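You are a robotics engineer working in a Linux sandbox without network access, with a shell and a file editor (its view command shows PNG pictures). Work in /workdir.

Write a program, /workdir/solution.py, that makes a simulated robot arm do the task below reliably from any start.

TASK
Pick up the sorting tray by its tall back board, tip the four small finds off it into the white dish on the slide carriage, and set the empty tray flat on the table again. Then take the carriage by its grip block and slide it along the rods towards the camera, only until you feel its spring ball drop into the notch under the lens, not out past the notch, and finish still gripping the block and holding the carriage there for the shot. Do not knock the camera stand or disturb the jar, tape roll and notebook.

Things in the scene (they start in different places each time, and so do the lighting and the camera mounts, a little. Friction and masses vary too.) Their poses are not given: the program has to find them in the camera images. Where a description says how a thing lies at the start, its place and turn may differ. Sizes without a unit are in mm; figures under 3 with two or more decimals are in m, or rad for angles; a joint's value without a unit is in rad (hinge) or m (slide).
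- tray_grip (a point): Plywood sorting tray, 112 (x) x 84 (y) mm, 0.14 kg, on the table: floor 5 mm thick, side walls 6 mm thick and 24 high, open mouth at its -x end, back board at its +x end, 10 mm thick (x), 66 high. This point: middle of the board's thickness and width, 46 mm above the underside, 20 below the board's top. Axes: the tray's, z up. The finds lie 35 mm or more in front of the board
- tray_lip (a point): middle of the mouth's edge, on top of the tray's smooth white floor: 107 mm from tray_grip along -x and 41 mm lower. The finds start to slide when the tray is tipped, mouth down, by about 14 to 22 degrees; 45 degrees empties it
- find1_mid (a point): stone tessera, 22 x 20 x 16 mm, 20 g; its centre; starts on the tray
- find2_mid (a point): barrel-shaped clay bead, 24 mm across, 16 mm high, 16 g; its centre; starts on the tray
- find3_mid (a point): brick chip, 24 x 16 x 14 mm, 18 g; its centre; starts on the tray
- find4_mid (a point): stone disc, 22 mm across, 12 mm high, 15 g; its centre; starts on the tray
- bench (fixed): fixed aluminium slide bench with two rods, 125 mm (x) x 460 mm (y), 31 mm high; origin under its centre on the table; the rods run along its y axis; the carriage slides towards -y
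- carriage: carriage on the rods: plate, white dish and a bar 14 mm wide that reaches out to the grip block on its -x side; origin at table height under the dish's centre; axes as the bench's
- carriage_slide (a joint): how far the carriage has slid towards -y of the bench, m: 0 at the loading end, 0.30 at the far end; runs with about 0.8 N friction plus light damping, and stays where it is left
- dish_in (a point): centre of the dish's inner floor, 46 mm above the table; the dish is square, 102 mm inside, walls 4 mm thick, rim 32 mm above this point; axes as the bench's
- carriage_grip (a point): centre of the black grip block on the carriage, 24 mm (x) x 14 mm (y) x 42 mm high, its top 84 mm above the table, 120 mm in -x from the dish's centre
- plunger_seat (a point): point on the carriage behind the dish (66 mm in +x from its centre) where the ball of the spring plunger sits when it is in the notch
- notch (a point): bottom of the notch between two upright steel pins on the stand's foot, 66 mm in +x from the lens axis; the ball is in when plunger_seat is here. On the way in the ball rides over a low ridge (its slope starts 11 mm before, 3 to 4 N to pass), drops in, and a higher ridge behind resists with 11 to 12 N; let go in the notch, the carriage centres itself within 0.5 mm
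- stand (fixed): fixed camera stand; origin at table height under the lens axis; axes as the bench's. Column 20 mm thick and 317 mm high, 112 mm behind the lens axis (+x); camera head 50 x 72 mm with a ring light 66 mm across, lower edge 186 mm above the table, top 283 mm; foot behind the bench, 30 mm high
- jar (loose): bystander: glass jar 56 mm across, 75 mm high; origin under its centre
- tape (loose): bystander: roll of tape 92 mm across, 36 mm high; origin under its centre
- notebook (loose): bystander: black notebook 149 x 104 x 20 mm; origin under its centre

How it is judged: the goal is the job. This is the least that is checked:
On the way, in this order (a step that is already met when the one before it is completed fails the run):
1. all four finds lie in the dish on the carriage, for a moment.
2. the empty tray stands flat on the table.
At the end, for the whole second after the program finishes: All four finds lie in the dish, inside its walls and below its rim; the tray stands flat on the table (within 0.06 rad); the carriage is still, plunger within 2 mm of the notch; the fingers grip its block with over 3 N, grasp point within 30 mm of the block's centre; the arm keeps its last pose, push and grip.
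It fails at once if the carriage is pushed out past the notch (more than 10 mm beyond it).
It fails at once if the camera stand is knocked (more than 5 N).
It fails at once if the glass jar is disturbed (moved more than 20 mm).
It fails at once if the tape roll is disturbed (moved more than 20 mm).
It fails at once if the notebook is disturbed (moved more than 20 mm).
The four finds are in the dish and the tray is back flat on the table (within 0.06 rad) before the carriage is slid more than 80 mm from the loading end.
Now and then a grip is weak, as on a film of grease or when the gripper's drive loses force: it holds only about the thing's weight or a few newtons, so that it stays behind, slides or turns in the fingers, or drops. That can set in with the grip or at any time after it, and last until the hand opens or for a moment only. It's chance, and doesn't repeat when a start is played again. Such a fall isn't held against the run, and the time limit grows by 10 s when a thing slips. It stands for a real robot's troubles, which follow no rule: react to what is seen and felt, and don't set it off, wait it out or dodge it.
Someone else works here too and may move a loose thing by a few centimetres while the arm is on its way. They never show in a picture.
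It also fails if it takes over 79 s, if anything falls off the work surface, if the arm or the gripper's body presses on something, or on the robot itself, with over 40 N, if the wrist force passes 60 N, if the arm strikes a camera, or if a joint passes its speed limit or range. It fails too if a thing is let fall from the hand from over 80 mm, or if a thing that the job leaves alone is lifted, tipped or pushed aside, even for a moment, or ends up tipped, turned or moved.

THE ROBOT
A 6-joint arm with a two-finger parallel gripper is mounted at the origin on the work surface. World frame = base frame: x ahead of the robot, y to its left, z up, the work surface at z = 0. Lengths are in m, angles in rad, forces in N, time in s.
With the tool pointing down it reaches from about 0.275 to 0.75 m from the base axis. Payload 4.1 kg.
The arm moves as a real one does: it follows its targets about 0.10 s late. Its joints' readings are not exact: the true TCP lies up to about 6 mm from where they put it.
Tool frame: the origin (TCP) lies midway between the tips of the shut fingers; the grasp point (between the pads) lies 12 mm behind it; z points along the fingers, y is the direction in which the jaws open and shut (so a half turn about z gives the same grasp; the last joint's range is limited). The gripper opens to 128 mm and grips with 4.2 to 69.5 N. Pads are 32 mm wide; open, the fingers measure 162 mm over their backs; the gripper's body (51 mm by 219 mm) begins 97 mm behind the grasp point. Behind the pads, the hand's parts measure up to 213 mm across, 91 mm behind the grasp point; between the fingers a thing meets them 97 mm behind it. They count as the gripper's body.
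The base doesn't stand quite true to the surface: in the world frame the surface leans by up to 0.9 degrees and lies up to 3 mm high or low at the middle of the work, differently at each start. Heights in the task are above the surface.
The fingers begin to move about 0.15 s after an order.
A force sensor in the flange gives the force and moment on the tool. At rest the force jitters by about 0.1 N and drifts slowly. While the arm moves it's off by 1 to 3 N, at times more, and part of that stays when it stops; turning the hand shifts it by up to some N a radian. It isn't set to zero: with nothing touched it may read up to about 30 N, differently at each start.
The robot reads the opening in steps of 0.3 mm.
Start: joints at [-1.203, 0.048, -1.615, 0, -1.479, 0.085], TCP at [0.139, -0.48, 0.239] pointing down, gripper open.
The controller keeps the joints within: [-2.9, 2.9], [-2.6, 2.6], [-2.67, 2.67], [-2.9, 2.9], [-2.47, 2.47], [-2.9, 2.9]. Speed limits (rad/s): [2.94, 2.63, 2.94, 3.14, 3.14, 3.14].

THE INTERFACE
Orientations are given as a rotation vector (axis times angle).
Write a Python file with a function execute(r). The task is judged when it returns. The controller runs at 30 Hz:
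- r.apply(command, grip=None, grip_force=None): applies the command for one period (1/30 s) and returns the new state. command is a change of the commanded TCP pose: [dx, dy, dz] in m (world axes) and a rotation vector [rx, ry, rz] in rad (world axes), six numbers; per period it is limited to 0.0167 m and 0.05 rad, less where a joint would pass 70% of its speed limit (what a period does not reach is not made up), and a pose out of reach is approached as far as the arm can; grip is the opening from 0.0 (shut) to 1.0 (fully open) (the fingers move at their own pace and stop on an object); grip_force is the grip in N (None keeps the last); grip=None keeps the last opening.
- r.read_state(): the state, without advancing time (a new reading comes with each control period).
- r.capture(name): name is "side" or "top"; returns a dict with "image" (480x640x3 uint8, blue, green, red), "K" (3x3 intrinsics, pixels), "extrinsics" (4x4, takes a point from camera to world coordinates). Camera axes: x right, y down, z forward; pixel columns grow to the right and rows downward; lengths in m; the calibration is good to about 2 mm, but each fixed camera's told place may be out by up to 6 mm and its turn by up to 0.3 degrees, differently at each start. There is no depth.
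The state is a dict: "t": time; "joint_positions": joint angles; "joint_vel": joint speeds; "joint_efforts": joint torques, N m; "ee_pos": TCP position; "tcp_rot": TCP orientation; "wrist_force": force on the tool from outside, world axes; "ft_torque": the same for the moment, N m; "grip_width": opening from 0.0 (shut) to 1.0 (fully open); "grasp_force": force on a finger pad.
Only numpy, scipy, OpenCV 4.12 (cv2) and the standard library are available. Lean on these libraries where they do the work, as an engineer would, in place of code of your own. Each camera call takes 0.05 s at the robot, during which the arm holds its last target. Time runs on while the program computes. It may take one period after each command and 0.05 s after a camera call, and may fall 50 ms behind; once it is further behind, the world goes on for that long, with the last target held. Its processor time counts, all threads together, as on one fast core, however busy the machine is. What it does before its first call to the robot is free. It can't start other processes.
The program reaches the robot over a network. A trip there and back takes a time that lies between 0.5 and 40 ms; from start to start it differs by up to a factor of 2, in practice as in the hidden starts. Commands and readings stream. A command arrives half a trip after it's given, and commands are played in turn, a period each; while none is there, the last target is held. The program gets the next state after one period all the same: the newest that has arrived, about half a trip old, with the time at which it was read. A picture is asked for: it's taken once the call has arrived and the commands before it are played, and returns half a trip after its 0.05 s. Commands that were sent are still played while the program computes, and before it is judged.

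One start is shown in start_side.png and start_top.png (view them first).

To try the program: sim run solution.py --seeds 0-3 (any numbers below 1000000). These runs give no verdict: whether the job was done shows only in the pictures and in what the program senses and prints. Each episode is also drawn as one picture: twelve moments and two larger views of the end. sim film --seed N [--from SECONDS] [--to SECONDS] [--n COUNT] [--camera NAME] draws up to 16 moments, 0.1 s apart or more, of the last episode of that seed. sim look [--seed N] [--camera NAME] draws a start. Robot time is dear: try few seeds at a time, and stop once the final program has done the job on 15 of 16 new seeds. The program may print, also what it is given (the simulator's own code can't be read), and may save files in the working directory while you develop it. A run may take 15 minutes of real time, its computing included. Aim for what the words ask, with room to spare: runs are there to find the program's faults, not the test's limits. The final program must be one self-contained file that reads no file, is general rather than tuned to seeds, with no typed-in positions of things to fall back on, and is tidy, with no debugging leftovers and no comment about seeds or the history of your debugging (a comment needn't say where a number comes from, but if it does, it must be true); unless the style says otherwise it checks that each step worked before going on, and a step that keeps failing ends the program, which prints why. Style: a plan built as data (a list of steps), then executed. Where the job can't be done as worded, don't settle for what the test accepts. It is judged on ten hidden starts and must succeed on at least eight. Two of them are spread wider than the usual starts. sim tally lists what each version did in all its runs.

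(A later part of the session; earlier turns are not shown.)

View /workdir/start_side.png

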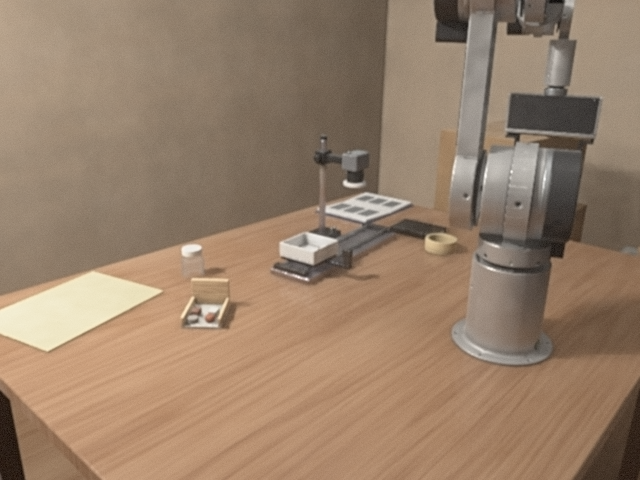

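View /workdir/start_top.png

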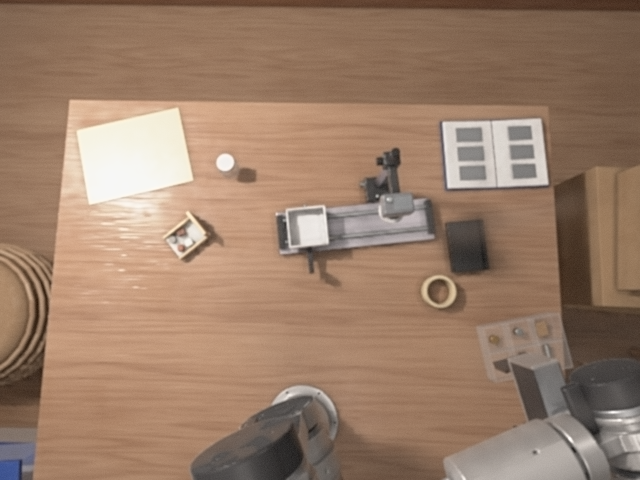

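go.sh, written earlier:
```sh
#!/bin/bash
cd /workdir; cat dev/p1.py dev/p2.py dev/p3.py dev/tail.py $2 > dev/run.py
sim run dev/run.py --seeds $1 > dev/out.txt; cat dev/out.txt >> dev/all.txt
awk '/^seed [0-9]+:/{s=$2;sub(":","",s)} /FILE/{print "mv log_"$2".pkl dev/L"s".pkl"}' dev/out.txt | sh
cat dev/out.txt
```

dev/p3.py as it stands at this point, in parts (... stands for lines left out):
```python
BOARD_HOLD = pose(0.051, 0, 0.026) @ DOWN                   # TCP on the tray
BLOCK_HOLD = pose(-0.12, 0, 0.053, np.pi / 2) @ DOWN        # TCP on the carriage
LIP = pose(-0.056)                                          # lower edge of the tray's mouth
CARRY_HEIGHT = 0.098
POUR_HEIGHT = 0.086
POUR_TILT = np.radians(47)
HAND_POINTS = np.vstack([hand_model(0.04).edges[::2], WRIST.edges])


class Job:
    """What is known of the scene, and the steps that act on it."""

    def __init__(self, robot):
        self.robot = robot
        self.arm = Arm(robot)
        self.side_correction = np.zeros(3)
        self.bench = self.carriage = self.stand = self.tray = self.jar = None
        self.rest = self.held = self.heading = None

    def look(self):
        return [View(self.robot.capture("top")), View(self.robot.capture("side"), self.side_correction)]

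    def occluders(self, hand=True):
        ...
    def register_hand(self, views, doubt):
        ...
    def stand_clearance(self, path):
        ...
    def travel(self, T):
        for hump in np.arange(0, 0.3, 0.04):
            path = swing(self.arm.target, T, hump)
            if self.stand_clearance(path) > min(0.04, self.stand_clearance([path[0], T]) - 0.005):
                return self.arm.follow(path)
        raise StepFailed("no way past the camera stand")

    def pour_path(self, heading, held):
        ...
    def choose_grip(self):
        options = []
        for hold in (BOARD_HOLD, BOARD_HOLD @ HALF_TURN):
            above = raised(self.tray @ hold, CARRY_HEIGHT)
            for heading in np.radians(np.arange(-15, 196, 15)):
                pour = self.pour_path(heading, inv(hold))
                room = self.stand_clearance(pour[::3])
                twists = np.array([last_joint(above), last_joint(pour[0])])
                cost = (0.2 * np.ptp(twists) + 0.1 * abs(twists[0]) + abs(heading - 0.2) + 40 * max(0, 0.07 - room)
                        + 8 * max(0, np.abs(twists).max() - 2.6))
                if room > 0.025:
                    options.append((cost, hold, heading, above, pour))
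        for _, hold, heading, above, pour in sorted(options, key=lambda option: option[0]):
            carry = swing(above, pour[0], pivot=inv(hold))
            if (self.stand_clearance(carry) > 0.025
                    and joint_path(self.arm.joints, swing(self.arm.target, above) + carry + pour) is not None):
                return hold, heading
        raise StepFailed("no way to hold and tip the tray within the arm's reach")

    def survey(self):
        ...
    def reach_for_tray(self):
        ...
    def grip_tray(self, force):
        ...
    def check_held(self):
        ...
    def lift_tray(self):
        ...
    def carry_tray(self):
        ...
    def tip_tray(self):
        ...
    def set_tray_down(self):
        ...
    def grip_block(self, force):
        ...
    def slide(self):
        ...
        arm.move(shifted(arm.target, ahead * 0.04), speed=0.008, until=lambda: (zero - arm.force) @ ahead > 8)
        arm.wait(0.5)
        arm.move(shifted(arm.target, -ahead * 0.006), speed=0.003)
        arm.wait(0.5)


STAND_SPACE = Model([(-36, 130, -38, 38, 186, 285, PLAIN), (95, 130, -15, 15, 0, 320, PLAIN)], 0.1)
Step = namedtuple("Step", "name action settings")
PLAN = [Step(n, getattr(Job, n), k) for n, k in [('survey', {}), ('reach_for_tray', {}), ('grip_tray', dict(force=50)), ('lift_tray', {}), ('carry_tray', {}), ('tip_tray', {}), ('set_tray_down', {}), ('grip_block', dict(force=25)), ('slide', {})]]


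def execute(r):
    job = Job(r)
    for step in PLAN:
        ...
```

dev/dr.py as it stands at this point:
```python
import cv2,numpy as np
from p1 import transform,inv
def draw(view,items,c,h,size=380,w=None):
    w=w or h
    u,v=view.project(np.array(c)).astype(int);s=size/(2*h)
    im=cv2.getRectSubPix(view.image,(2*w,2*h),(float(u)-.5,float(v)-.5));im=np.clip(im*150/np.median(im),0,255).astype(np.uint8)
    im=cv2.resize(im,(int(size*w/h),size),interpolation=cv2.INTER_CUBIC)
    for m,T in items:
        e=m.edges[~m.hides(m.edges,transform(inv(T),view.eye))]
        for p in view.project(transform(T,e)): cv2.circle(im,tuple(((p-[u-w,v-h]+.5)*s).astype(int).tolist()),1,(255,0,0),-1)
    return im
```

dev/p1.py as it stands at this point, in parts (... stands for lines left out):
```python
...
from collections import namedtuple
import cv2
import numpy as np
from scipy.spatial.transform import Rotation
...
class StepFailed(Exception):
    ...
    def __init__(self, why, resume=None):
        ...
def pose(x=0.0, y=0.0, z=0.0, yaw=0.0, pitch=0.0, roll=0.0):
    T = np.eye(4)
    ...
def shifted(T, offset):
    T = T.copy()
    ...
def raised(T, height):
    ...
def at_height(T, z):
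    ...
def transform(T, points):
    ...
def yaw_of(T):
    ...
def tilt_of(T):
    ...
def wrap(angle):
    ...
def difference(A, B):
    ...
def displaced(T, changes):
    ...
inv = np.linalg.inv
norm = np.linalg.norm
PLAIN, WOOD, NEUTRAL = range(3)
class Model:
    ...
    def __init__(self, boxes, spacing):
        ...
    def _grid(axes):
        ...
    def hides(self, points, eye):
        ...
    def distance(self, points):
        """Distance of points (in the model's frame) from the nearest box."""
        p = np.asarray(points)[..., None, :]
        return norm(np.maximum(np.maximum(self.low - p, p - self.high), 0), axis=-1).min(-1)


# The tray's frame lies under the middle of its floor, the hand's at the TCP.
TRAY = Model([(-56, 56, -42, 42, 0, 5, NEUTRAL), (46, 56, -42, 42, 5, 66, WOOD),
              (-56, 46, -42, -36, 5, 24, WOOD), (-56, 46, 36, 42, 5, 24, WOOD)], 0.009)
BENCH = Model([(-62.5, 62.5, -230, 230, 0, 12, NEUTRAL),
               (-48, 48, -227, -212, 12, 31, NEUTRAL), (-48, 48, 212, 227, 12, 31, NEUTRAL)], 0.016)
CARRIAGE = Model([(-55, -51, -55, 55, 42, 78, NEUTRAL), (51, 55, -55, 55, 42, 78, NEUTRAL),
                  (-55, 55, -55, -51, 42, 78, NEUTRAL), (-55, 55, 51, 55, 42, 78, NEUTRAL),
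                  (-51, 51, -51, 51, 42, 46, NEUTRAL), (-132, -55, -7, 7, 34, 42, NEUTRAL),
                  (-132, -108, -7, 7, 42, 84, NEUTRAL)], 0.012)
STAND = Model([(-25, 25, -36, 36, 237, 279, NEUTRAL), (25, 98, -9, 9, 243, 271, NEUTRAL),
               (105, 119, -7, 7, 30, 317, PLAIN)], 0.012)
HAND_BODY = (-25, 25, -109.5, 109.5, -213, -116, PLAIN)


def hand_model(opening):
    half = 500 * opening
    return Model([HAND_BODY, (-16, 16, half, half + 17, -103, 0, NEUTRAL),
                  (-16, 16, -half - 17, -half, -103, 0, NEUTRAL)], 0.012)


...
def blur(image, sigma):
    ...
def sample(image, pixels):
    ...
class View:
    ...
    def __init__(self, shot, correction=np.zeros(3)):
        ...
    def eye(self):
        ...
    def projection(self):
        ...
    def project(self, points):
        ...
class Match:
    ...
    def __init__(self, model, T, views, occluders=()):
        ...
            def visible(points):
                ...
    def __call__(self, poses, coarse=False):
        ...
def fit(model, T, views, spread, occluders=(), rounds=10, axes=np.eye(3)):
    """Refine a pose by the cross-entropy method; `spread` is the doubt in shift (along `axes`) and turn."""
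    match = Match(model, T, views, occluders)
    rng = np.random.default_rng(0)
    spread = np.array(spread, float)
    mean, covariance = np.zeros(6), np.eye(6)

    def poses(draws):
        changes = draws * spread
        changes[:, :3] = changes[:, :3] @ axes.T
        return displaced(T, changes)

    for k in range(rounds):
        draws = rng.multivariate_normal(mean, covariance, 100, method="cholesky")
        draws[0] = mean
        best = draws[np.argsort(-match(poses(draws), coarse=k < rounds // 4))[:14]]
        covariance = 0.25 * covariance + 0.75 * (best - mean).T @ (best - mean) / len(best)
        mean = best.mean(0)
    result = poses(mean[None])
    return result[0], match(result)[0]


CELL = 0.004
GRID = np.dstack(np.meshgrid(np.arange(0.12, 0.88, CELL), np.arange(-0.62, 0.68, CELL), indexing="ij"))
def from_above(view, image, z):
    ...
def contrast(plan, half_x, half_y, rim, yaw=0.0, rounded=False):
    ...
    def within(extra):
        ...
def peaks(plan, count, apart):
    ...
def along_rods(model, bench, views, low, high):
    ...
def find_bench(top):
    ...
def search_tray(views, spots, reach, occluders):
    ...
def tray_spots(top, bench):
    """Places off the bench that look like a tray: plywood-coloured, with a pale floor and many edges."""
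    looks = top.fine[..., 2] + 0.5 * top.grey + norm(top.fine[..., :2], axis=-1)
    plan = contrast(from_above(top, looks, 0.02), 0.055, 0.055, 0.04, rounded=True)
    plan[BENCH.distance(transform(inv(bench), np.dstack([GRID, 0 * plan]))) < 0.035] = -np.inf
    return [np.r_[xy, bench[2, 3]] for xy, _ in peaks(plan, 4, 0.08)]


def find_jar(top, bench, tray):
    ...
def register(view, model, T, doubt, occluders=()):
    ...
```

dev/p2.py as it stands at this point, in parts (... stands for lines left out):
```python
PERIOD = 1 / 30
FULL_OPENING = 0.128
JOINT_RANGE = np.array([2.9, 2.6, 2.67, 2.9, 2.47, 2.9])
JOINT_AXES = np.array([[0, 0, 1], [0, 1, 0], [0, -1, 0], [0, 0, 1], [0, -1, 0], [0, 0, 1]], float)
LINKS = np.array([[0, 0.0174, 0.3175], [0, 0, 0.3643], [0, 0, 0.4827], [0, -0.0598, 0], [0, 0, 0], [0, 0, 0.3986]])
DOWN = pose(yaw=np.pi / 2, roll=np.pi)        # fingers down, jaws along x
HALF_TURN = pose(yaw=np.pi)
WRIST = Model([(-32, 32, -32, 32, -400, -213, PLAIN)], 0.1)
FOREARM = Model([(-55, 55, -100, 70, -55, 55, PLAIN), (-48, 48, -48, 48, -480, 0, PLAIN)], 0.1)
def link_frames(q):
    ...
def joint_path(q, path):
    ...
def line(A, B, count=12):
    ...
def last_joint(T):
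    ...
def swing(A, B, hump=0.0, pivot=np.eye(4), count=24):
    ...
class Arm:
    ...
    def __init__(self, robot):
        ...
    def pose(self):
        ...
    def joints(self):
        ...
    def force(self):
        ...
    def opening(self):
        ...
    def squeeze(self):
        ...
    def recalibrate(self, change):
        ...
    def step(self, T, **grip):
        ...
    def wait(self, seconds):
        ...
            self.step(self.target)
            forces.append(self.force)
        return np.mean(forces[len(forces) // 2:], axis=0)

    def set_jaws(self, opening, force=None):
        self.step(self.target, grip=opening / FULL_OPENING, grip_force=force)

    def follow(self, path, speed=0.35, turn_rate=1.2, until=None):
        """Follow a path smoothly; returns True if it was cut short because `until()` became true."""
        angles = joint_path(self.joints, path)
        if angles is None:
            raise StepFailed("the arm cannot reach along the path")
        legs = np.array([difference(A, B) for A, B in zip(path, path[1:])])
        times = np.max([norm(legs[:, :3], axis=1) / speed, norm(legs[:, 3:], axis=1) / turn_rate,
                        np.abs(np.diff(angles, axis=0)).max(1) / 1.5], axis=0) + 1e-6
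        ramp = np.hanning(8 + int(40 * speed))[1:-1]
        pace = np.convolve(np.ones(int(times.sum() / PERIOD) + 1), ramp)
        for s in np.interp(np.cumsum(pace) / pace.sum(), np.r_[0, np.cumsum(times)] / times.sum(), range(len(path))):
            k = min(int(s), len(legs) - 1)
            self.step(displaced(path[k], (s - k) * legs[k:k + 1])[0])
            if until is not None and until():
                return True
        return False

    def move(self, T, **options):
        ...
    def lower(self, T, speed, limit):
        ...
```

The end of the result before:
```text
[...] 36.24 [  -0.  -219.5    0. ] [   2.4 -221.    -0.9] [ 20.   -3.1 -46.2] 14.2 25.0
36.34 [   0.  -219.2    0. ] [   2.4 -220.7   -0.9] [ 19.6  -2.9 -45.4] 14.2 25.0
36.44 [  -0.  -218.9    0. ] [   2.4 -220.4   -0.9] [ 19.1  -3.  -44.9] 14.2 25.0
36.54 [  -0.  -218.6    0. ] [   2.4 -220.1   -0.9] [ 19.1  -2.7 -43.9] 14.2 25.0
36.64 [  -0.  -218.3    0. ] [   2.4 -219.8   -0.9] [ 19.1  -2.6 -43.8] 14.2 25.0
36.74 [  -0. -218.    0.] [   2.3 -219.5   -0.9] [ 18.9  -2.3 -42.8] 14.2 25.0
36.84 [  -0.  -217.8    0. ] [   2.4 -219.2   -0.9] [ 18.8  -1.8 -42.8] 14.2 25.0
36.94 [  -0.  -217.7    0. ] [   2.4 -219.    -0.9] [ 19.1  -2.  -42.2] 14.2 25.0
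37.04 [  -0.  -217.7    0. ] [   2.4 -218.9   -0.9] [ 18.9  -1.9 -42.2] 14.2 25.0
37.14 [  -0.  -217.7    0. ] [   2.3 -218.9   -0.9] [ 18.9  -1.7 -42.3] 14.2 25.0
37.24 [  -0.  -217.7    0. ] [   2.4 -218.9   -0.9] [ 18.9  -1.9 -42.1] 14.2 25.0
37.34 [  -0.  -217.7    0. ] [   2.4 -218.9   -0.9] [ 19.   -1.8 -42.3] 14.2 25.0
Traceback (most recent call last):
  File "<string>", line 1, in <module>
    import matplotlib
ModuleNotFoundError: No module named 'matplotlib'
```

```bash
cd /workdir/dev; cat > sh.py <<'E'
import sys,pickle
from dr import draw
exec(open('p1.py').read()+open('p2.py').read())
rows=[]
for sd in sys.argv[1:]:
    d=pickle.load(open(f'L{sd}.pkl','rb'));S=d['shots'];o=[]
    for k in range(6,len(S)-2,2):
        j=S[k+2][2];j0=S[k][2];V=[View(S[k][1]),View(S[k+1][1],j['side_correction'])];H=shifted(j0['hand'],j['offset']-j0['offset'])
        last=k==len(S)-4
        o.append(np.vstack([draw(v,[] if last else [(TRAY,j['tray']),(hand_model(j0['state']['grip_width']*.128),H)],(j['carriage'] if last else j['tray'])[:3,3]+[0,0,.06],30 if last else 50,310) for v in V]))
    rows.append(np.hstack(o))
cv2.imwrite('z.png',np.vstack(rows))
E
sed -i 's/im\*150\/np.median(im)/im*max(1,110\/np.median(im))/' dr.py; python3 sh.py 0 1 2
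```

View /workdir/dev/z.png

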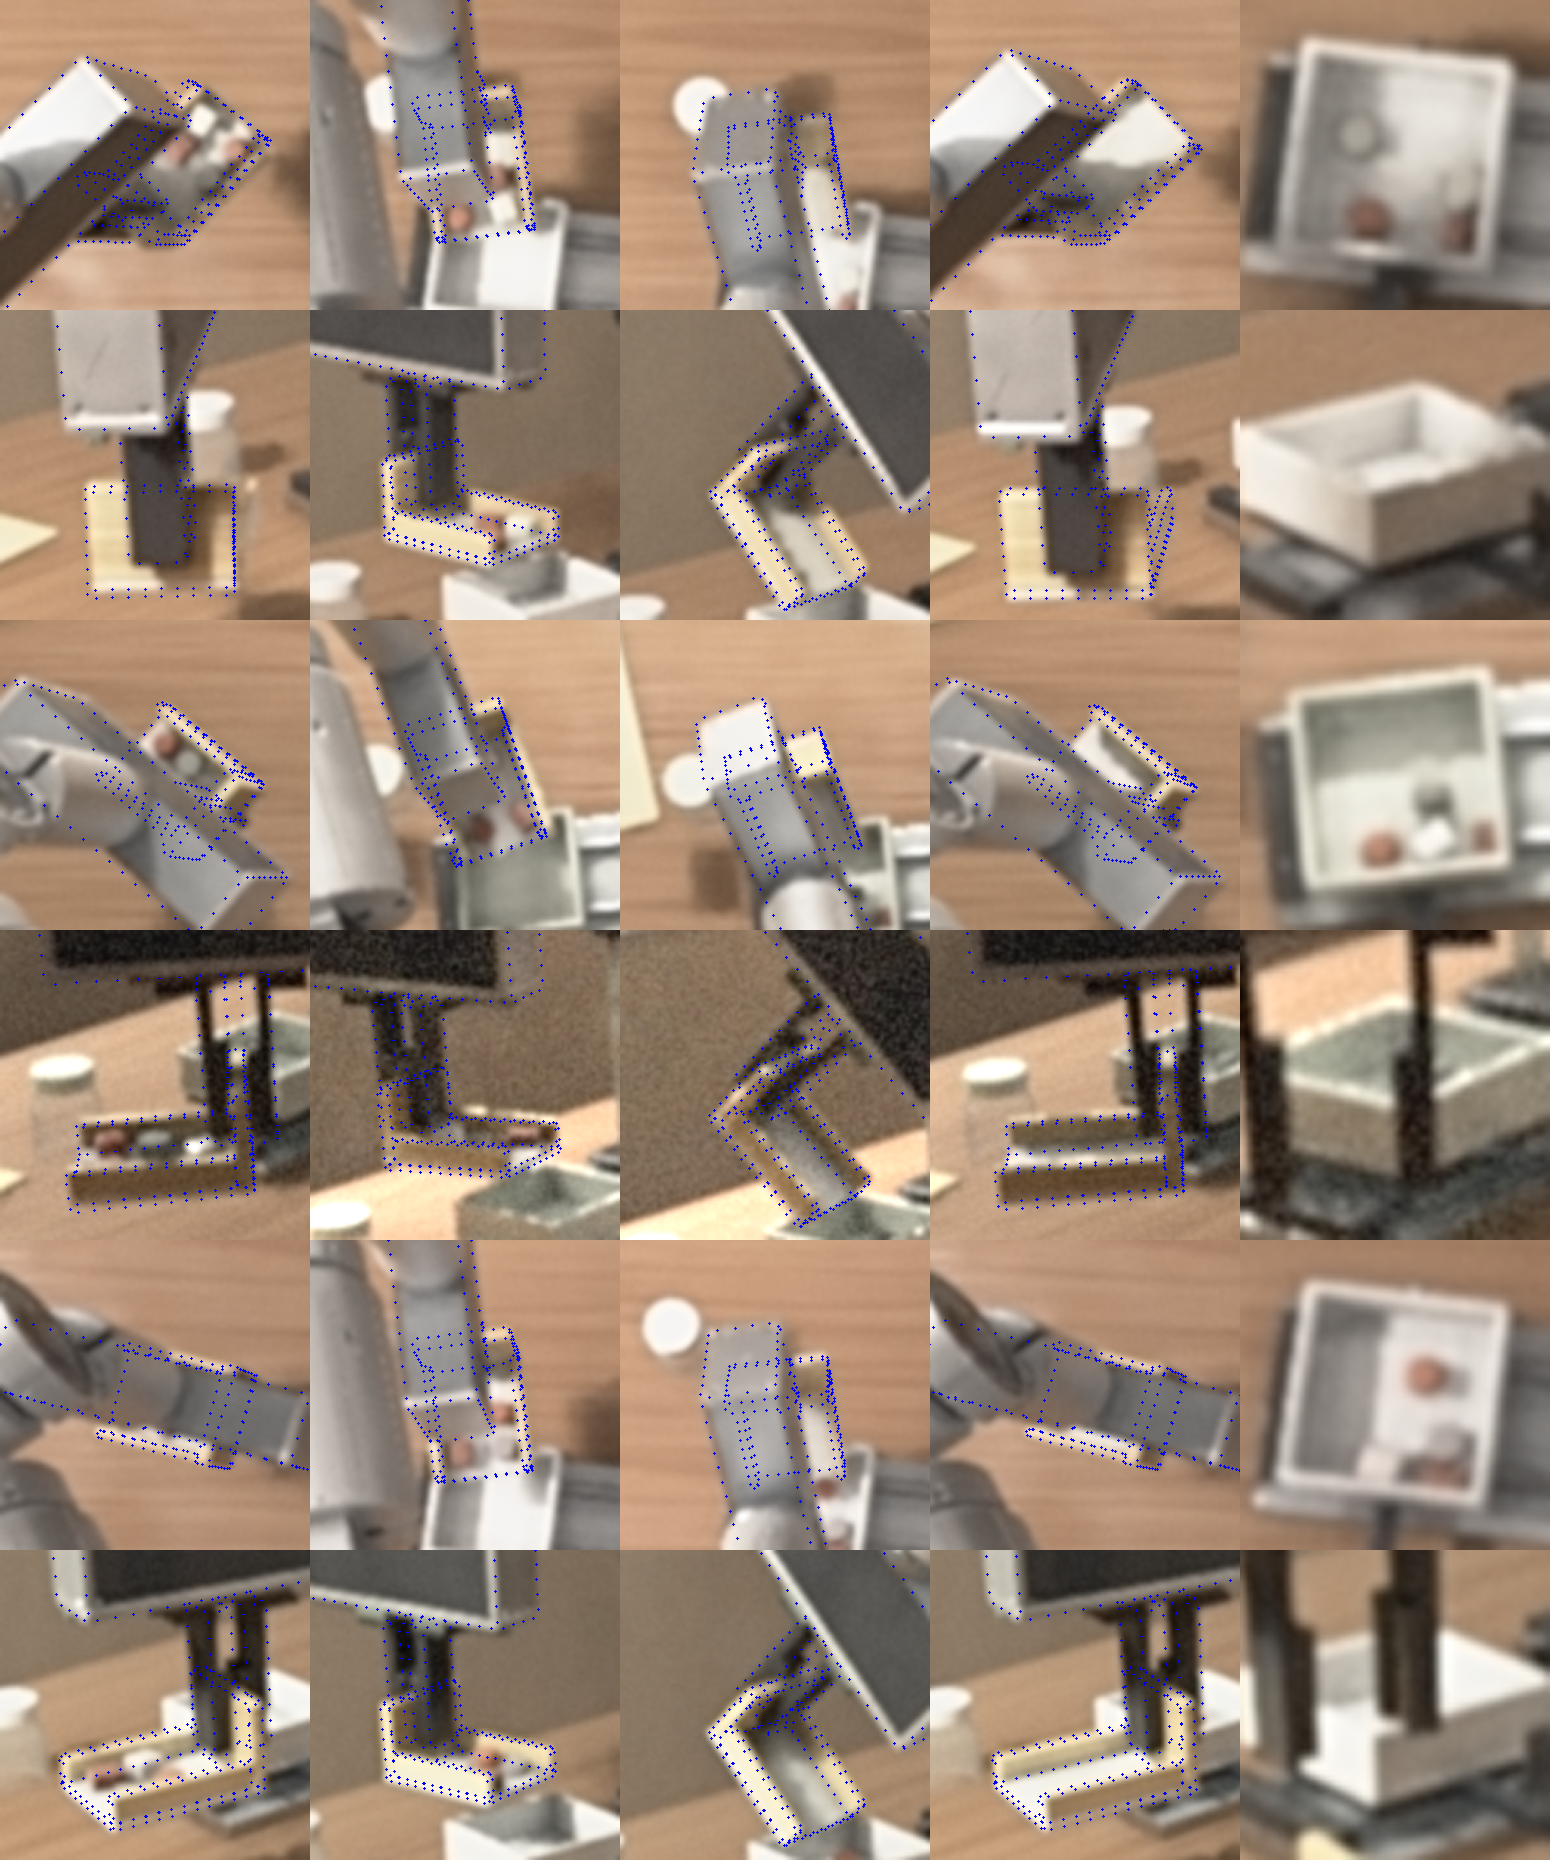

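```bash
cd /workdir/dev
python3 - <<'E'
s=open('p1.py').read()
s=s.replace('''    return Model([HAND_BODY, (-16, 16, half, half + 17, -103, 0, NEUTRAL),
                  (-16, 16, -half - 17, -half, -103, 0, NEUTRAL)], 0.012)''','''    fingers = [(-16, 16, *sorted([side * (half + inset), side * (half + 17)]), z0, z1, NEUTRAL)
               for side in (-1, 1) for inset, z0, z1 in ((0, -54, 0), (10, -103, -54))]
    return Model([HAND_BODY] + fingers, 0.012)''')
s=s.replace('''in shift (along `axes`) and turn."""''','''in shift and turn on `axes`."""''')
s=s.replace('''        changes = draws * spread
        changes[:, :3] = changes[:, :3] @ axes.T
        return displaced(T, changes)''','''        return displaced(T, ((draws * spread).reshape(-1, 3) @ axes.T).reshape(-1, 6))''')
s=s.replace('''        best = draws[np.argsort(-match(poses(draws), coarse=k < rounds // 4))[:14]]''','''        cost = 0.002 * (draws ** 2).sum(1) - match(poses(draws), coarse=k < rounds // 4)
        best = draws[np.argsort(cost)[:14]]''')
s=s.replace('100, method="cholesky")','100, method="cholesky") * (spread > 0)')
s=s.replace("HAND_BODY = ","STAND_SPACE = Model([(-36, 130, -38, 38, 186, 285, PLAIN), (95, 130, -15, 15, 0, 320, PLAIN),\n                     (62, 145, -45, 45, 0, 45, PLAIN)], 0.1)\nHAND_BODY = ")
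s=s.replace("peaks(plan, 4, 0.08)","peaks(plan, 6, 0.08)")
open('p1.py','w').write(s)
s=open('p2.py').read()
s=s.replace('''    def follow(self''','''    def open(self, opening):
        self.set_jaws(opening)
        self.wait(0.5)

    def close(self, force, narrowest, widest):
        """Shut the jaws; returns True if they press on something of the expected width."""
        self.set_jaws(0, force)
        self.wait(0.6)
        return narrowest < self.opening < widest and self.squeeze > 0.6 * force

    def follow(self''')
open('p2.py','w').write(s)
E
cat > p3.py <<'E'


class Slider:
    """Pushes the gripped carriage along its rods, giving way to forces across them."""

    GIVE = np.array([2.5e-4, 0, 1.2e-4])        # m/s per N, on the bench's axes

    def __init__(self, arm, bench, zero, grip_force):
        self.arm, self.axes, self.zero, self.grip_force = arm, bench[:3, :3], zero, grip_force
        self.slope = np.zeros(3)

    @property
    def load(self):
        return (self.arm.force - self.zero) @ self.axes

    @property
    def push(self):
        return self.load[1]

    @property
    def position(self):
        return -self.arm.pose[:3, 3] @ self.axes[:, 1]

    def advance(self, speed):
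        load = self.load
        if self.arm.squeeze < 0.5 * self.grip_force or not 0.01 < self.arm.opening < 0.018:
            raise StepFailed("the grip on the block gave way", "grip block")
        if norm(load) > 35:
            raise StepFailed("the carriage binds", "grip block")
        self.slope += 12 * self.GIVE * load * PERIOD * (speed > 0.02)
        velocity = speed * (self.slope - [0, 1, 0]) + self.GIVE * load
        self.arm.step(shifted(self.arm.target, self.axes @ velocity * PERIOD))


# ---------------------------------------------------------------- the job

BOARD_HOLD = pose(0.051, 0, 0.026) @ DOWN                   # TCP on the tray
BLOCK_HOLD = pose(-0.12, 0, 0.053, np.pi / 2) @ DOWN        # TCP on the carriage
LIP = pose(-0.056)                                          # lower edge of the tray's mouth
CARRY_HEIGHT = 0.095                                        # of the tray's underside: clears dish, block and jar
CLEAR_HEIGHT = 0.115                                        # of the empty hand
POUR_HEIGHT = 0.086
POUR_TILT = np.radians(47)
JAW_GAP = 0.038
GOOD_FIT = 0.38
HAND_POINTS = np.vstack([hand_model(JAW_GAP).edges[::2], WRIST.edges])


class Job:
    """What is known of the scene, and the steps that act on it."""

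    def __init__(self, robot):
        self.robot = robot
        self.arm = Arm(robot)
        self.side_correction = np.zeros(3)
        self.bench = self.carriage = self.stand = self.tray = self.jar = None
        self.rest = None            # where the tray stood on the table
        self.hold = None            # TCP in the tray's frame
        self.heading = None         # the tray's turn on the bench while it is tipped
        self.tray_force = None
        self.slider = None
        self.poured = False

    # ---- seeing

    def look(self):
        self.arm.wait(0.17)
        return [View(self.robot.capture("top")), View(self.robot.capture("side"), self.side_correction)]

    def occluders(self, *left_out):
        arm = self.arm
        things = {"hand": (hand_model(arm.opening), arm.pose), "wrist": (WRIST, arm.pose),
                  "forearm": (FOREARM, shifted(link_frames(arm.joints)[3] @ pose(y=0.06), arm.offset)),
                  "carriage": (CARRIAGE, self.carriage), "stand": (STAND, self.stand)}
        return [thing for name, thing in things.items() if name not in left_out]

    def register_hand(self, views, doubt):
        """Line the arm's readings up with where the cameras see the hand."""
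        T = self.arm.pose
        seen, score = fit(hand_model(self.arm.opening), T, views, [doubt] * 3 + [0] * 3, self.occluders("hand"), 12)
        if score > 0.2:
            self.arm.recalibrate(seen[:3, 3] - T[:3, 3])
        LOG('hand', score, self.arm.offset)

    def track_tray(self, views):
        """Find the tray again near where it was; returns True if it has moved."""
        seen, score = search_tray(views, [self.tray[:3, 3]], 0.066, self.occluders())
        LOG('tray', score, seen[:3, 3], yaw_of(seen))
        if score < GOOD_FIT:
            raise StepFailed("lost sight of the tray", "find tray")
        change = difference(self.tray @ self.hold, seen @ self.hold)
        self.tray = seen
        return norm(change[:2]) > 0.006 or norm(change[3:]) > 0.12

    def measure_hold(self):
        """See where the tray sits in the fingers; returns True if it has slipped."""
        views = self.look()
        self.register_hand(views, 0.0015)
        T = self.arm.pose @ inv(self.hold)
        occluders = self.occluders()
        seen, score = fit(TRAY, T, views, [0.001, 0.002, 0.002, 0, 0, 0], occluders, axes=T[:3, :3])
        starts = [T @ pose(z=0.05 - drop, roll=roll) @ pose(z=-0.05) for drop in (0.008, 0.024) for roll in (-0.25, 0, 0.25)]
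        slid, slid_score = max((fit(TRAY, S, views, [0.001, 0.004, 0.006, 0.1, 0.02, 0], occluders, 8, T[:3, :3])
                                for S in starts), key=lambda f: f[1])
        change = difference(T, slid)
        slipped = slid_score > score + 0.04 and (norm(change[:3]) > 0.007 or norm(change[3:]) > 0.1)
        LOG('held', score, difference(T, seen)[:3], slid_score, change, self.arm.opening, self.arm.squeeze)
        if max(score, slid_score) < GOOD_FIT - 0.08:
            raise StepFailed("the tray is not seen in the hand", "set tray down")
        self.tray = slid if slipped else seen
        self.hold = inv(self.tray) @ self.arm.pose
        return slipped or T[2, 3] - seen[2, 3] > 0.007

    # ---- planning and moving

    def stand_clearance(self, path):
        points = np.vstack([transform(inv(self.stand) @ T, HAND_POINTS) for T in path])
        return STAND_SPACE.distance(points).min()

    def travel(self, T):
        """Take the empty hand to T: up, round the base and over the stand if need be, then down."""
        arm = self.arm
        start, end = (at_height(P, max(P[2, 3], CLEAR_HEIGHT)) for P in (arm.target, T))
        if norm(difference(arm.target, start)) > 0.005:
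            arm.move(start, speed=0.2)
        wanted = min(0.04, self.stand_clearance([start, end]) - 0.005)
        for hump in np.arange(0, 0.3, 0.04):
            path = swing(arm.target, end, hump)
            if self.stand_clearance(path) > wanted:
                return arm.follow(path + [T], speed=0.4, turn_rate=1.35)
        raise StepFailed("no way past the camera stand")

    def pour_path(self, heading, hold):
        """TCP poses that tip the tray about its lip, just above the rim and short of the dish's middle."""
        over = self.carriage @ pose(yaw=heading)
        return [over @ pose(np.interp(tilt, [0.2, 0.6], [0.018, 0.026]), 0,
                            np.interp(tilt, [0, 0.2], [CARRY_HEIGHT, POUR_HEIGHT]), pitch=-tilt) @ inv(LIP) @ hold
                for tilt in np.linspace(0, POUR_TILT, 13)]

    def choose_grip(self):
        """The hold and the pouring direction that suit the joints' ranges and keep clear of the stand."""
        options = []
        for hold in (BOARD_HOLD, BOARD_HOLD @ HALF_TURN):
            above = raised(self.tray @ hold, CARRY_HEIGHT)
            for heading in np.radians(np.arange(-15, 196, 15)):
                pour = self.pour_path(heading, hold)
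                room = self.stand_clearance(pour[::3])
                twists = np.array([last_joint(above), last_joint(pour[0])])
                cost = (0.2 * np.ptp(twists) + 0.1 * abs(twists[0]) + abs(heading - 0.2) + 40 * max(0, 0.07 - room)
                        + 8 * max(0, np.abs(twists).max() - 2.6))
                if room > 0.025:
                    options.append((cost, hold, heading, above, pour))
        for _, hold, heading, above, pour in sorted(options, key=lambda option: option[0]):
            carry = swing(above, pour[0], pivot=inv(hold))
            if (self.stand_clearance(carry) > 0.025
                    and joint_path(self.arm.joints, swing(self.arm.target, above) + carry + pour) is not None):
                return hold, heading
        raise StepFailed("no way to hold and tip the tray within the arm's reach")

    def tray_lost(self):
        return self.arm.opening < 0.005

    def grip_weak(self):
        return self.arm.squeeze < 0.5 * self.tray_force

    def move_tray(self, path, **options):
        if self.arm.follow(path, until=self.tray_lost, **options):
            raise StepFailed("the tray slipped out of the fingers", "find tray")

    # ---- steps

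    def survey(self):
        top, side = self.look()
        self.bench, self.carriage, self.stand, score = find_bench(top)
        LOG('bench', score, self.carriage[:2, 3], yaw_of(self.bench))
        if score < 0.2:
            raise StepFailed("cannot make out the bench, the carriage and the stand")
        eye = side.eye
        register(side, CARRIAGE, self.carriage, 0.008)
        self.side_correction = self.side_correction + side.eye - eye

    def find_tray(self):
        if self.tray is not None:
            self.arm.open(JAW_GAP)
            self.travel(pose(0.1, 0.33, 0.2) @ DOWN)
        views = self.look()
        self.tray, score = search_tray(views, tray_spots(views[0], self.bench), 0.024, self.occluders())
        self.jar = find_jar(views[0], self.bench, self.tray)
        LOG('found', score, self.tray[:3, 3], self.jar)
        if score < GOOD_FIT:
            raise StepFailed("cannot find the tray")

    def reach_for_tray(self):
        self.hold, self.heading = self.choose_grip()
        LOG('heading', self.heading)
        self.arm.set_jaws(JAW_GAP)
        self.travel(raised(self.tray @ self.hold, 0.07))
        views = self.look()
        self.register_hand(views, 0.006)
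        if self.track_tray(views):
            raise StepFailed("the tray has been moved")

    def grip_tray(self, force):
        arm = self.arm
        arm.move(raised(self.tray @ self.hold, 0.05), speed=0.15)
        if self.track_tray(self.look()):
            raise StepFailed("the tray has been moved", "reach for tray")
        if arm.lower(self.tray @ self.hold, 0.04, 6):
            raise StepFailed("the fingers met something on the way down", "find tray")
        self.rest, self.tray_force = self.tray, force
        if not arm.close(force, 0.007, 0.013):
            arm.open(JAW_GAP)
            raise StepFailed("no firm grip on the back board", "reach for tray")

    def lift_tray(self):
        self.move_tray(line(self.arm.target, at_height(self.tray, CARRY_HEIGHT) @ self.hold), speed=0.15)
        if self.measure_hold() or self.grip_weak():
            raise StepFailed("the tray slips in the fingers", "set tray down")

    def carry_tray(self):
        goal = self.pour_path(self.heading, self.hold)[0]
        self.move_tray(swing(self.arm.target, goal, pivot=inv(self.hold)), speed=0.22)
        if self.measure_hold() or self.grip_weak():
            raise StepFailed("the tray slips in the fingers", "set tray down")

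    def tip_tray(self, rate):
        path = self.pour_path(self.heading, self.hold)
        self.move_tray([self.arm.target] + path[1:], speed=0.2, turn_rate=rate)
        self.arm.wait(0.3)
        self.poured = True
        self.move_tray(path[::-1])

    def set_tray_down(self):
        arm = self.arm
        self.move_tray(swing(arm.target, at_height(self.rest, CARRY_HEIGHT) @ self.hold, 0.01, inv(self.hold)))
        self.move_tray(line(arm.target, raised(self.rest, 0.04) @ self.hold), speed=0.15)
        self.measure_hold()
        self.move_tray(line(arm.target, raised(self.rest, 0.007) @ self.hold), speed=0.1)
        if not arm.lower(raised(self.rest, -0.012) @ self.hold, 0.007, 3):
            raise StepFailed("the tray does not meet the table")
        LOG('touch', difference(self.rest @ self.hold, arm.pose))
        arm.open(JAW_GAP)
        arm.move(at_height(arm.target, CLEAR_HEIGHT), speed=0.2)
        self.tray = self.rest
        self.track_tray(self.look())
        if not self.poured:
            return "reach for tray"

    def grip_block(self, force):
        arm = self.arm
        if self.slider is None:
            hold = min((self.carriage @ BLOCK_HOLD @ turn for turn in (np.eye(4), HALF_TURN)),
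                       key=lambda T: abs(last_joint(T)))
            self.travel(at_height(hold, CLEAR_HEIGHT))
            self.register_hand(self.look(), 0.002)
            arm.move(raised(hold, 0.04), speed=0.15)
            if arm.lower(hold, 0.04, 6):
                raise StepFailed("the fingers met something on the way down")
        else:
            arm.open(0.022)
        zero = arm.wait(0.4)
        self.slider = Slider(arm, self.bench, zero, force)
        if not arm.close(force, 0.011, 0.017):
            raise StepFailed("no firm grip on the block")

    def to_lens(self):
        return -self.stand[:3, 3] @ self.bench[:3, 1] - self.slider.position

    def slide_carriage(self, speed, short):
        pace = 0
        while self.to_lens() > short:
            pace = min(speed, pace + 0.004, 0.008 + 2.5 * (self.to_lens() - short))
            self.slider.advance(pace)
            if self.slider.push > 9:
                raise StepFailed("the carriage meets resistance", "grip block")

    def feel_for_notch(self, speed):
        """Creep over the low ridge until the push falls away, then on until the notch's far side is felt."""
        slider = self.slider
        pushes, dropped = [slider.push], None
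        peak = -np.inf
        while self.to_lens() > -0.02:
            slider.advance(speed if dropped is None else speed / 3)
            pushes.append(slider.push)
            push = np.mean(pushes[-3:])
            peak = max(peak, push)
            if dropped is None and peak > 2.5 and push < min(peak - 3, 1):
                dropped = push
                LOG('drop', peak, push, self.to_lens())
            if dropped is not None:
                dropped = min(dropped, push)
            if slider.push > 8 or (dropped is not None and slider.push > max(dropped + 3.5, 3)):
                LOG('wall', dropped, slider.push, self.to_lens())
                return
        raise StepFailed("felt no notch under the lens")

    def hold_carriage(self):
        """Ease the push off so that the ball rests at the bottom of the notch."""
        slider = self.slider
        for _ in range(40):
            slider.advance(np.clip(-4e-4 * (slider.push - 1), -0.002, 0.002))
        self.arm.wait(0.3)
        slider.advance(0)
        LOG('end', slider.load, self.to_lens(), self.arm.squeeze)


Step = namedtuple("Step", "name action settings")
PLAN = [
    Step("survey", Job.survey, {}),
    Step("find tray", Job.find_tray, {}),
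    Step("reach for tray", Job.reach_for_tray, {}),
    Step("grip tray", Job.grip_tray, {"force": 50}),
    Step("lift tray", Job.lift_tray, {}),
    Step("carry tray", Job.carry_tray, {}),
    Step("tip tray", Job.tip_tray, {"rate": 0.35}),
    Step("set tray down", Job.set_tray_down, {}),
    Step("grip block", Job.grip_block, {"force": 20}),
    Step("slide carriage", Job.slide_carriage, {"speed": 0.06, "short": 0.025}),
    Step("feel for notch", Job.feel_for_notch, {"speed": 0.008}),
    Step("hold carriage", Job.hold_carriage, {}),
]
TRIES = 4


def execute(r):
    """Run the plan. A step may name the step to go on from, by returning it or through StepFailed."""
    job = Job(r)
    names = [step.name for step in PLAN]
    failures = dict.fromkeys(names, 0)
    index = 0
    while index < len(PLAN):
        step = PLAN[index]
        try:
            resume = step.action(job, **step.settings)
        except StepFailed as failure:
            failures[step.name] += 1
            if failures[step.name] >= TRIES:
                print(f"Giving up: '{step.name}' failed {TRIES} times: {failure}")
                return
            resume = failure.resume or step.name
            print(f"{step.name}: {failure}; going on from '{resume}'")
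        index = names.index(resume) if resume else index + 1
    print("Done: the carriage is held in the notch.")
E
./go.sh 3-10
```

```text
seed 3: ran (13.57 s, 1.85 s of it while the program computed)
  peaks (forces smoothed over 0.04 s; joint_speed as a share of its limit): {'wrist_N': 2.46, 'joint_speed': 0.36}
  printed:
       0.0 > survey
       0.2 bench 0.3622 [0.5467 0.0015] 0.0194
       0.2 > find tray
       0.6 found 0.5465 [ 0.5424  0.2015 -0.0002] [0.704 0.236]
       0.6 > reach for tray
       0.6 heading 0.2618
       4.9 hand 0.4467 [ 0.0034 -0.0047  0.005 ]
       4.9 tray 0.5001 [ 0.5621  0.2304 -0.0024] 2.4445
    reach for tray: the tray has been moved; going on from 'reach for tray'
       4.9 > reach for tray
       4.9 heading 0.2618
       7.2 hand 0.4911 [ 0.0042 -0.0032  0.0049]
       7.2 tray 0.514 [ 0.542   0.2019 -0.003 ] 1.9104
    reach for tray: the tray has been moved; going on from 'reach for tray'
       7.2 > reach for tray
       7.2 heading 0.2618
       9.6 hand 0.4228 [ 0.0034 -0.005   0.0059]
       9.6 tray 0.4962 [ 0.5695  0.2244 -0.0058] 2.4437
    reach for tray: the tray has been moved; going on from 'reach for tray'
       9.6 > reach for tray
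       9.6 heading 0.2618
       11.9 hand 0.4786 [ 0.0037 -0.003   0.0048]
       11.9 tray 0.514 [ 0.5426  0.2023 -0.0039] 1.8947
    Giving up: 'reach for tray' failed 4 times: the tray has been moved
    FILE 0d15c5
seed 4: ran (40.95 s, 1.65 s of it while the program computed)
  peaks (forces smoothed over 0.04 s; joint_speed as a share of its limit): {'wrist_N': 17.85, 'joint_speed': 0.54}
  printed:
       0.0 > survey
       0.2 bench 0.3414 [0.5839 0.1499] -0.1045
       0.2 > find tray
       0.6 found 0.6194 [0.409  0.2869 0.0012] [0.716 0.312]
       0.6 > reach for tray
       0.6 heading 0.2618
       4.9 hand 0.4408 [0.0005 0.0009 0.0014]
       4.9 tray 0.5724 [0.4091 0.2866 0.0011] 2.8337
       4.9 > grip tray
       6.0 tray 0.5738 [0.4091 0.2867 0.0007] 2.8348
       8.7 > lift tray
       9.8 hand 0.4698 [0.0009 0.0003 0.0001]
       9.8 held 0.5338 [-0.0001  0.0006 -0.0011] 0.5332 [ 0.0013  0.0055 -0.0009  0.13   -0.0265 -0.0017] 0.0098 49.9623
       9.8 > carry tray
       12.9 hand 0.3861 [ 0.0001 -0.0006  0.0007]
       12.9 held 0.5167 [-0.0004  0.001   0.004 ] 0.528 [-0.0004  0.0015  0.0055  0.0173 -0.0143 -0.    ] 0.0098 49.9629
       12.9 > tip tray
       17.8 > set tray down
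       21.5 hand 0.4573 [0.0012 0.0004 0.002 ]
       21.5 held 0.5718 [ 0.0007  0.0023 -0.0017] 0.5751 [ 0.0011  0.0036 -0.0032  0.0436 -0.0211 -0.    ] 0.0098 50.0
       23.6 touch [ 0.0001  0.      0.0015  0.     -0.0002 -0.0001]
       25.2 tray 0.5735 [0.4082 0.2857 0.0012] 2.8442
       25.2 > grip block
       27.4 hand 0.3695 [0.0001 0.0008 0.0015]
       30.6 > slide carriage
       34.4 > feel for notch
       36.6 drop 5.8115 0.9072 0.0067
       38.0 wall -1.5633 3.4519 0.0032
       38.0 > hold carriage
       39.6 end [-2.2175  0.0834  2.2944] 0.0032 19.9915
    Done: the carriage is held in the notch.
    FILE cca50b
seed 5: ran (39.44 s, 1.57 s of it while the program computed)
  peaks (forces smoothed over 0.04 s; joint_speed as a share of its limit): {'wrist_N': 8.45, 'joint_speed': 0.53}
  printed:
       0.0 > survey
       0.2 bench 0.3762 [0.5489 0.146 ] -0.058
       0.2 > find tray
       0.6 found 0.5916 [ 0.5326  0.3268 -0.0016] [0.704 0.22 ]
       0.6 > reach for tray
       0.6 heading 0.2618
       5.0 hand 0.4234 [ 0.0016 -0.0024  0.0024]
       5.0 tray 0.5537 [ 0.5309  0.3271 -0.0012] -1.7406
       5.0 > grip tray
       6.1 tray 0.5437 [ 0.5311  0.328  -0.0014] -1.7818
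       8.7 > lift tray
       9.9 hand 0.3942 [ 0.0005 -0.0018  0.0021]
       9.9 held 0.4927 [ 0.0062 -0.0019 -0.0016] 0.4886 [ 0.0066 -0.0012 -0.0021  0.0113  0.0097  0.    ] 0.0098 49.9536
       9.9 > carry tray
       12.4 hand 0.4199 [ 0.001  -0.0028  0.0013]
       12.4 held 0.4923 [ 0.0006 -0.0015  0.0007] 0.5024 [ 0.0004 -0.001   0.0043  0.0573  0.0128 -0.0001] 0.0098 49.9535
       12.4 > tip tray
       17.2 > set tray down
       20.4 hand 0.381 [ 0.001  -0.0011  0.0025]
       20.4 held 0.5571 [-0.      0.0003  0.002 ] 0.5524 [ 0.0011 -0.0002  0.0012 -0.0006  0.015  -0.    ] 0.0098 49.9994
       22.5 touch [ 0.0004 -0.0004  0.0021  0.0001 -0.0015 -0.0001]
       24.1 tray 0.5931 [ 0.5307  0.3274 -0.0015] -1.8013
       24.1 > grip block
       25.7 hand 0.4256 [-0.0004 -0.0011  0.0019]
       28.8 > slide carriage
       33.1 > feel for notch
       35.0 drop 5.7161 0.8508 0.0095
       36.5 wall -1.6445 3.534 0.0054
       36.5 > hold carriage
       38.1 end [-3.4156  0.1628  4.5354] 0.0055 20.0389
    Done: the carriage is held in the notch.
    FILE 8b2cad
seed 6: ran (40.1 s, 1.6 s of it while the program computed)
  peaks (forces smoothed over 0.04 s; joint_speed as a share of its limit): {'wrist_N': 13.52, 'joint_speed': 0.5}
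  printed:
       0.0 > survey
       0.2 bench 0.3694 [ 0.5873 -0.0671] -0.0277
       0.2 > find tray
       0.6 found 0.5374 [0.5462 0.1605 0.0012] [0.736 0.24 ]
       0.6 > reach for tray
       0.6 heading 0.2618
       4.4 hand 0.3918 [-0.0034  0.0009  0.0027]
       4.4 tray 0.5619 [0.5469 0.1603 0.0008] -2.356
       4.4 > grip tray
       5.5 tray 0.5646 [0.5467 0.1604 0.001 ] -2.3463
       8.1 > lift tray
       9.3 hand 0.4714 [-0.0043  0.0003  0.0017]
       9.3 held 0.561 [-0.0009  0.0016  0.0011] 0.5918 [-0.0015  0.002   0.0009  0.0083  0.0112 -0.0002] 0.0098 49.9828
       9.3 > carry tray
       12.3 hand 0.4215 [-0.0046 -0.0002  0.0047]
       12.3 held 0.4202 [-0.0005  0.0014  0.0039] 0.4426 [ 0.0022 -0.0076 -0.001  -0.0881 -0.0257  0.    ] 0.0098 49.9829
       12.3 > tip tray
       17.1 > set tray down
       20.8 hand 0.399 [-0.0032  0.0012  0.0045]
       20.8 held 0.6094 [ 0.0001  0.0007 -0.0033] 0.6256 [-0.0005  0.0013 -0.0041  0.0189  0.0189 -0.    ] 0.0098 49.9999
       22.6 touch [ 0.0001 -0.0001  0.0032 -0.0004 -0.0003 -0.0001]
       24.2 tray 0.6086 [0.547  0.16   0.0007] -2.3461
       24.2 > grip block
       26.1 hand 0.4456 [-0.0032 -0.0023  0.0025]
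       29.3 > slide carriage
       32.9 > feel for notch
       35.6 drop 5.6335 0.7641 0.0032
       37.1 wall -2.3187 3.497 -0.0008
       37.1 > hold carriage
       38.8 end [-1.088  -0.7907 -4.0145] -0.0007 20.0108
    Done: the carriage is held in the notch.
    FILE ed1c6f
seed 7: ran (38.86 s, 1.68 s of it while the program computed)
  peaks (forces smoothed over 0.04 s; joint_speed as a share of its limit): {'wrist_N': 13.27, 'joint_speed': 0.52}
  printed:
       0.0 > survey
       0.2 bench 0.3767 [ 0.6316 -0.0337] -0.0653
       0.2 > find tray
       0.6 found 0.5572 [0.5418 0.1934 0.001 ] [0.688 0.204]
       0.6 > reach for tray
       0.6 heading 0.2618
       4.8 hand 0.4691 [ 0.0032 -0.0018  0.0023]
       4.8 tray 0.528 [0.5404 0.1923 0.0035] -0.1831
       4.8 > grip tray
       5.9 tray 0.5327 [0.5399 0.1926 0.0034] -0.1783
       8.5 > lift tray
       9.7 hand 0.493 [ 0.0025 -0.0016  0.002 ]
       9.7 held 0.4957 [-0.0007  0.001   0.001 ] 0.4993 [-0.0001  0.0024 -0.0033  0.013  -0.0161 -0.    ] 0.0098 49.992
       9.7 > carry tray
       11.7 hand 0.4226 [ 0.0025 -0.0012  0.0041]
       11.7 held 0.5054 [ 0.001  -0.0007 -0.001 ] 0.5211 [ 0.001  -0.002  -0.0018 -0.0498 -0.0157  0.0001] 0.0098 49.9918
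       11.7 > tip tray
       16.5 > set tray down
       18.8 hand 0.4688 [ 0.0024 -0.0022  0.0028]
       18.8 held 0.5447 [-0.0003  0.0022 -0.0017] 0.5438 [-0.0001  0.0025 -0.0018 -0.0004  0.0007  0.    ] 0.0098 50.0013
       21.4 touch [ 0.      0.     -0.0015  0.0005 -0.     -0.    ]
       22.9 tray 0.5896 [0.5406 0.1936 0.002 ] -0.2007
       22.9 > grip block
       25.2 hand 0.4108 [ 0.0011 -0.003   0.0024]
       28.4 > slide carriage
       31.8 > feel for notch
       34.4 drop 5.7315 0.9063 0.0037
       35.9 wall -2.2758 3.1478 -0.0001
       35.9 > hold carriage
       37.5 end [ 0.3121 -0.3129 -5.3288] -0.0 20.0203
    Done: the carriage is held in the notch.
    FILE d94288
seed 8: ran (40.41 s, 1.63 s of it while the program computed)
  peaks (forces smoothed over 0.04 s; joint_speed as a share of its limit): {'wrist_N': 13.9, 'joint_speed': 0.5}
  printed:
       0.0 > survey
       0.2 bench 0.3754 [0.56   0.0461] 0.0665
       0.2 > find tray
       0.6 found 0.5104 [ 0.4838  0.3397 -0.0026] [0.7   0.236]
       0.6 > reach for tray
       0.6 heading 0.2618
       5.0 hand 0.4429 [ 0.0007 -0.006   0.0048]
       5.0 tray 0.5195 [ 0.484   0.3385 -0.0014] -1.4175
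       5.0 > grip tray
       6.1 tray 0.4963 [ 0.4841  0.3384 -0.0016] -1.4164
       8.7 > lift tray
       9.9 hand 0.4012 [ 0.0002 -0.0058  0.0032]
       9.9 held 0.494 [ 0.0001 -0.0007  0.0011] 0.4909 [ 0.0009  0.0003 -0.001   0.0055 -0.039  -0.    ] 0.0098 50.0035
       9.9 > carry tray
       12.2 hand 0.4299 [-0.001  -0.0055  0.0044]
       12.2 held 0.5199 [-0.0008 -0.0013  0.0009] 0.523 [ 0.0003 -0.003   0.0014 -0.0221 -0.0203 -0.0015] 0.0098 50.0039
       12.2 > tip tray
       16.9 > set tray down
       20.0 hand 0.4004 [ 0.0002 -0.0057  0.0056]
       20.0 held 0.5793 [ 0.0017 -0.0005 -0.0044] 0.6078 [ 0.0026 -0.0001 -0.0034  0.0021 -0.0468  0.0007] 0.0098 50.0009
       22.5 touch [ 0.0002 -0.0005 -0.0014  0.0002 -0.0015  0.0001]
       24.1 tray 0.5743 [ 0.4855  0.3369 -0.0031] -1.4382
       24.1 > grip block
       25.9 hand 0.472 [-0.001  -0.0062  0.0037]
       29.1 > slide carriage
       33.2 > feel for notch
       35.9 drop 5.6335 0.83 0.003
       37.4 wall -2.2063 3.6014 -0.0012
       37.4 > hold carriage
       39.1 end [-1.1468  0.1702 -0.3602] -0.0011 20.001
    Done: the carriage is held in the notch.
    FILE 6933bf
seed 9: ran (43.89 s, 1.54 s of it while the program computed)
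  peaks (forces smoothed over 0.04 s; joint_speed as a share of its limit): {'wrist_N': 13.24, 'joint_speed': 0.5}
  printed:
       0.0 > survey
       0.2 bench 0.3904 [0.6254 0.0618] 0.0634
       0.2 > find tray
       0.6 found 0.5691 [0.5516 0.2682 0.0008] [0.744 0.232]
       0.6 > reach for tray
       0.6 heading 0.2618
       5.0 hand 0.47 [ 0.0082 -0.0005  0.0074]
       5.0 tray 0.4992 [0.5513 0.2676 0.0006] -2.5567
       5.0 > grip tray
       6.1 tray 0.5063 [ 0.5524  0.2682 -0.    ] -2.5523
       8.7 > lift tray
       9.9 hand 0.4635 [ 0.0069 -0.0007  0.0056]
       9.9 held 0.5075 [0.0001 0.0012 0.0021] 0.5119 [-0.0005  0.0033 -0.0003  0.052   0.0514 -0.0017] 0.0098 49.9122
       9.9 > carry tray
       13.6 hand 0.4381 [0.0068 0.     0.0071]
       13.6 held 0.5282 [ 0.0004 -0.0008 -0.0006] 0.5382 [ 0.0006 -0.0013 -0.0007 -0.0209 -0.0079  0.    ] 0.0098 49.9116
       13.6 > tip tray
       18.4 > set tray down
       22.9 hand 0.4643 [0.008  0.0001 0.0078]
       22.9 held 0.5618 [ 0.0014 -0.0006 -0.0029] 0.5749 [ 0.0015 -0.     -0.0022  0.0722  0.0442 -0.0001] 0.0098 50.0007
       25.3 touch [ 0.0002 -0.0005 -0.0009  0.0009  0.0006 -0.    ]
       26.9 tray 0.5901 [ 0.554   0.2677 -0.001 ] -2.5612
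       26.9 > grip block
       29.6 hand 0.4443 [0.0058 0.0001 0.0063]
       32.8 > slide carriage
       36.6 > feel for notch
       39.4 drop 5.6036 0.8318 0.0019
       40.9 wall -1.8852 3.1803 -0.0021
       40.9 > hold carriage
       42.6 end [-0.2109 -1.3797 -6.3683] -0.002 19.9948
    Done: the carriage is held in the notch.
    FILE 4c17e4
seed 10: ran (39.13 s, 1.68 s of it while the program computed)
  peaks (forces smoothed over 0.04 s; joint_speed as a share of its limit): {'wrist_N': 8.93, 'joint_speed': 0.51}
  printed:
       0.0 > survey
       0.2 bench 0.3656 [0.5664 0.1061] -0.0862
       0.2 > find tray
       0.6 found 0.646 [0.512  0.3633 0.0028] [0.704 0.252]
       0.6 > reach for tray
       0.6 heading 0.2618
       5.2 hand 0.4658 [ 0.0021 -0.0009  0.0029]
       5.2 tray 0.6166 [0.5111 0.3641 0.0033] -0.6862
       5.2 > grip tray
       6.3 tray 0.5992 [0.5109 0.3641 0.0034] -0.6855
       9.0 > lift tray
       10.1 hand 0.4646 [ 0.0026 -0.0015  0.0017]
       10.1 held 0.5711 [-0.0002  0.0011 -0.0009] 0.5725 [ 0.0004  0.0016 -0.0022  0.0286 -0.0205  0.    ] 0.0098 49.9288
       10.1 > carry tray
       12.1 hand 0.4042 [ 0.001  -0.001   0.0016]
       12.1 held 0.4685 [ 0.0001 -0.0001  0.0007] 0.4717 [ 0.0002 -0.0005  0.0007 -0.0281 -0.0016  0.    ] 0.0098 49.9301
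       12.1 > tip tray
       16.8 > set tray down
       19.2 hand 0.4913 [ 0.002  -0.0003  0.0026]
       19.2 held 0.6206 [ 0.0008  0.0009 -0.0005] 0.6208 [ 0.0009  0.0011 -0.0006  0.0154 -0.0068 -0.    ] 0.0098 50.0004
       21.6 touch [ 0.0003 -0.0004  0.0001  0.0013 -0.0012  0.0002]
       23.1 tray 0.6622 [0.5106 0.3633 0.0036] -0.7005
       23.1 > grip block
       25.1 hand 0.3828 [-0.001  -0.0004  0.0025]
       28.2 > slide carriage
       32.5 > feel for notch
       34.4 drop 5.4789 0.9422 0.0092
       36.1 wall -2.3199 3.2034 0.0046
       36.1 > hold carriage
       37.8 end [-0.2037 -0.8529 -3.6437] 0.0046 20.0152
    Done: the carriage is held in the notch.
    FILE 7076a2
seed 3 drawn, picture: /workdir/pics/film_20_3.png
seed 4 drawn, picture: /workdir/pics/film_20_4.png
seed 5 drawn, picture: /workdir/pics/film_20_5.png
seed 6 drawn, picture: /workdir/pics/film_20_6.png
seed 7 drawn, picture: /workdir/pics/film_20_7.png
seed 8 drawn, picture: /workdir/pics/film_20_8.png
seed 9 drawn, picture: /workdir/pics/film_20_9.png
seed 10 drawn, picture: /workdir/pics/film_20_10.png
8 run
```

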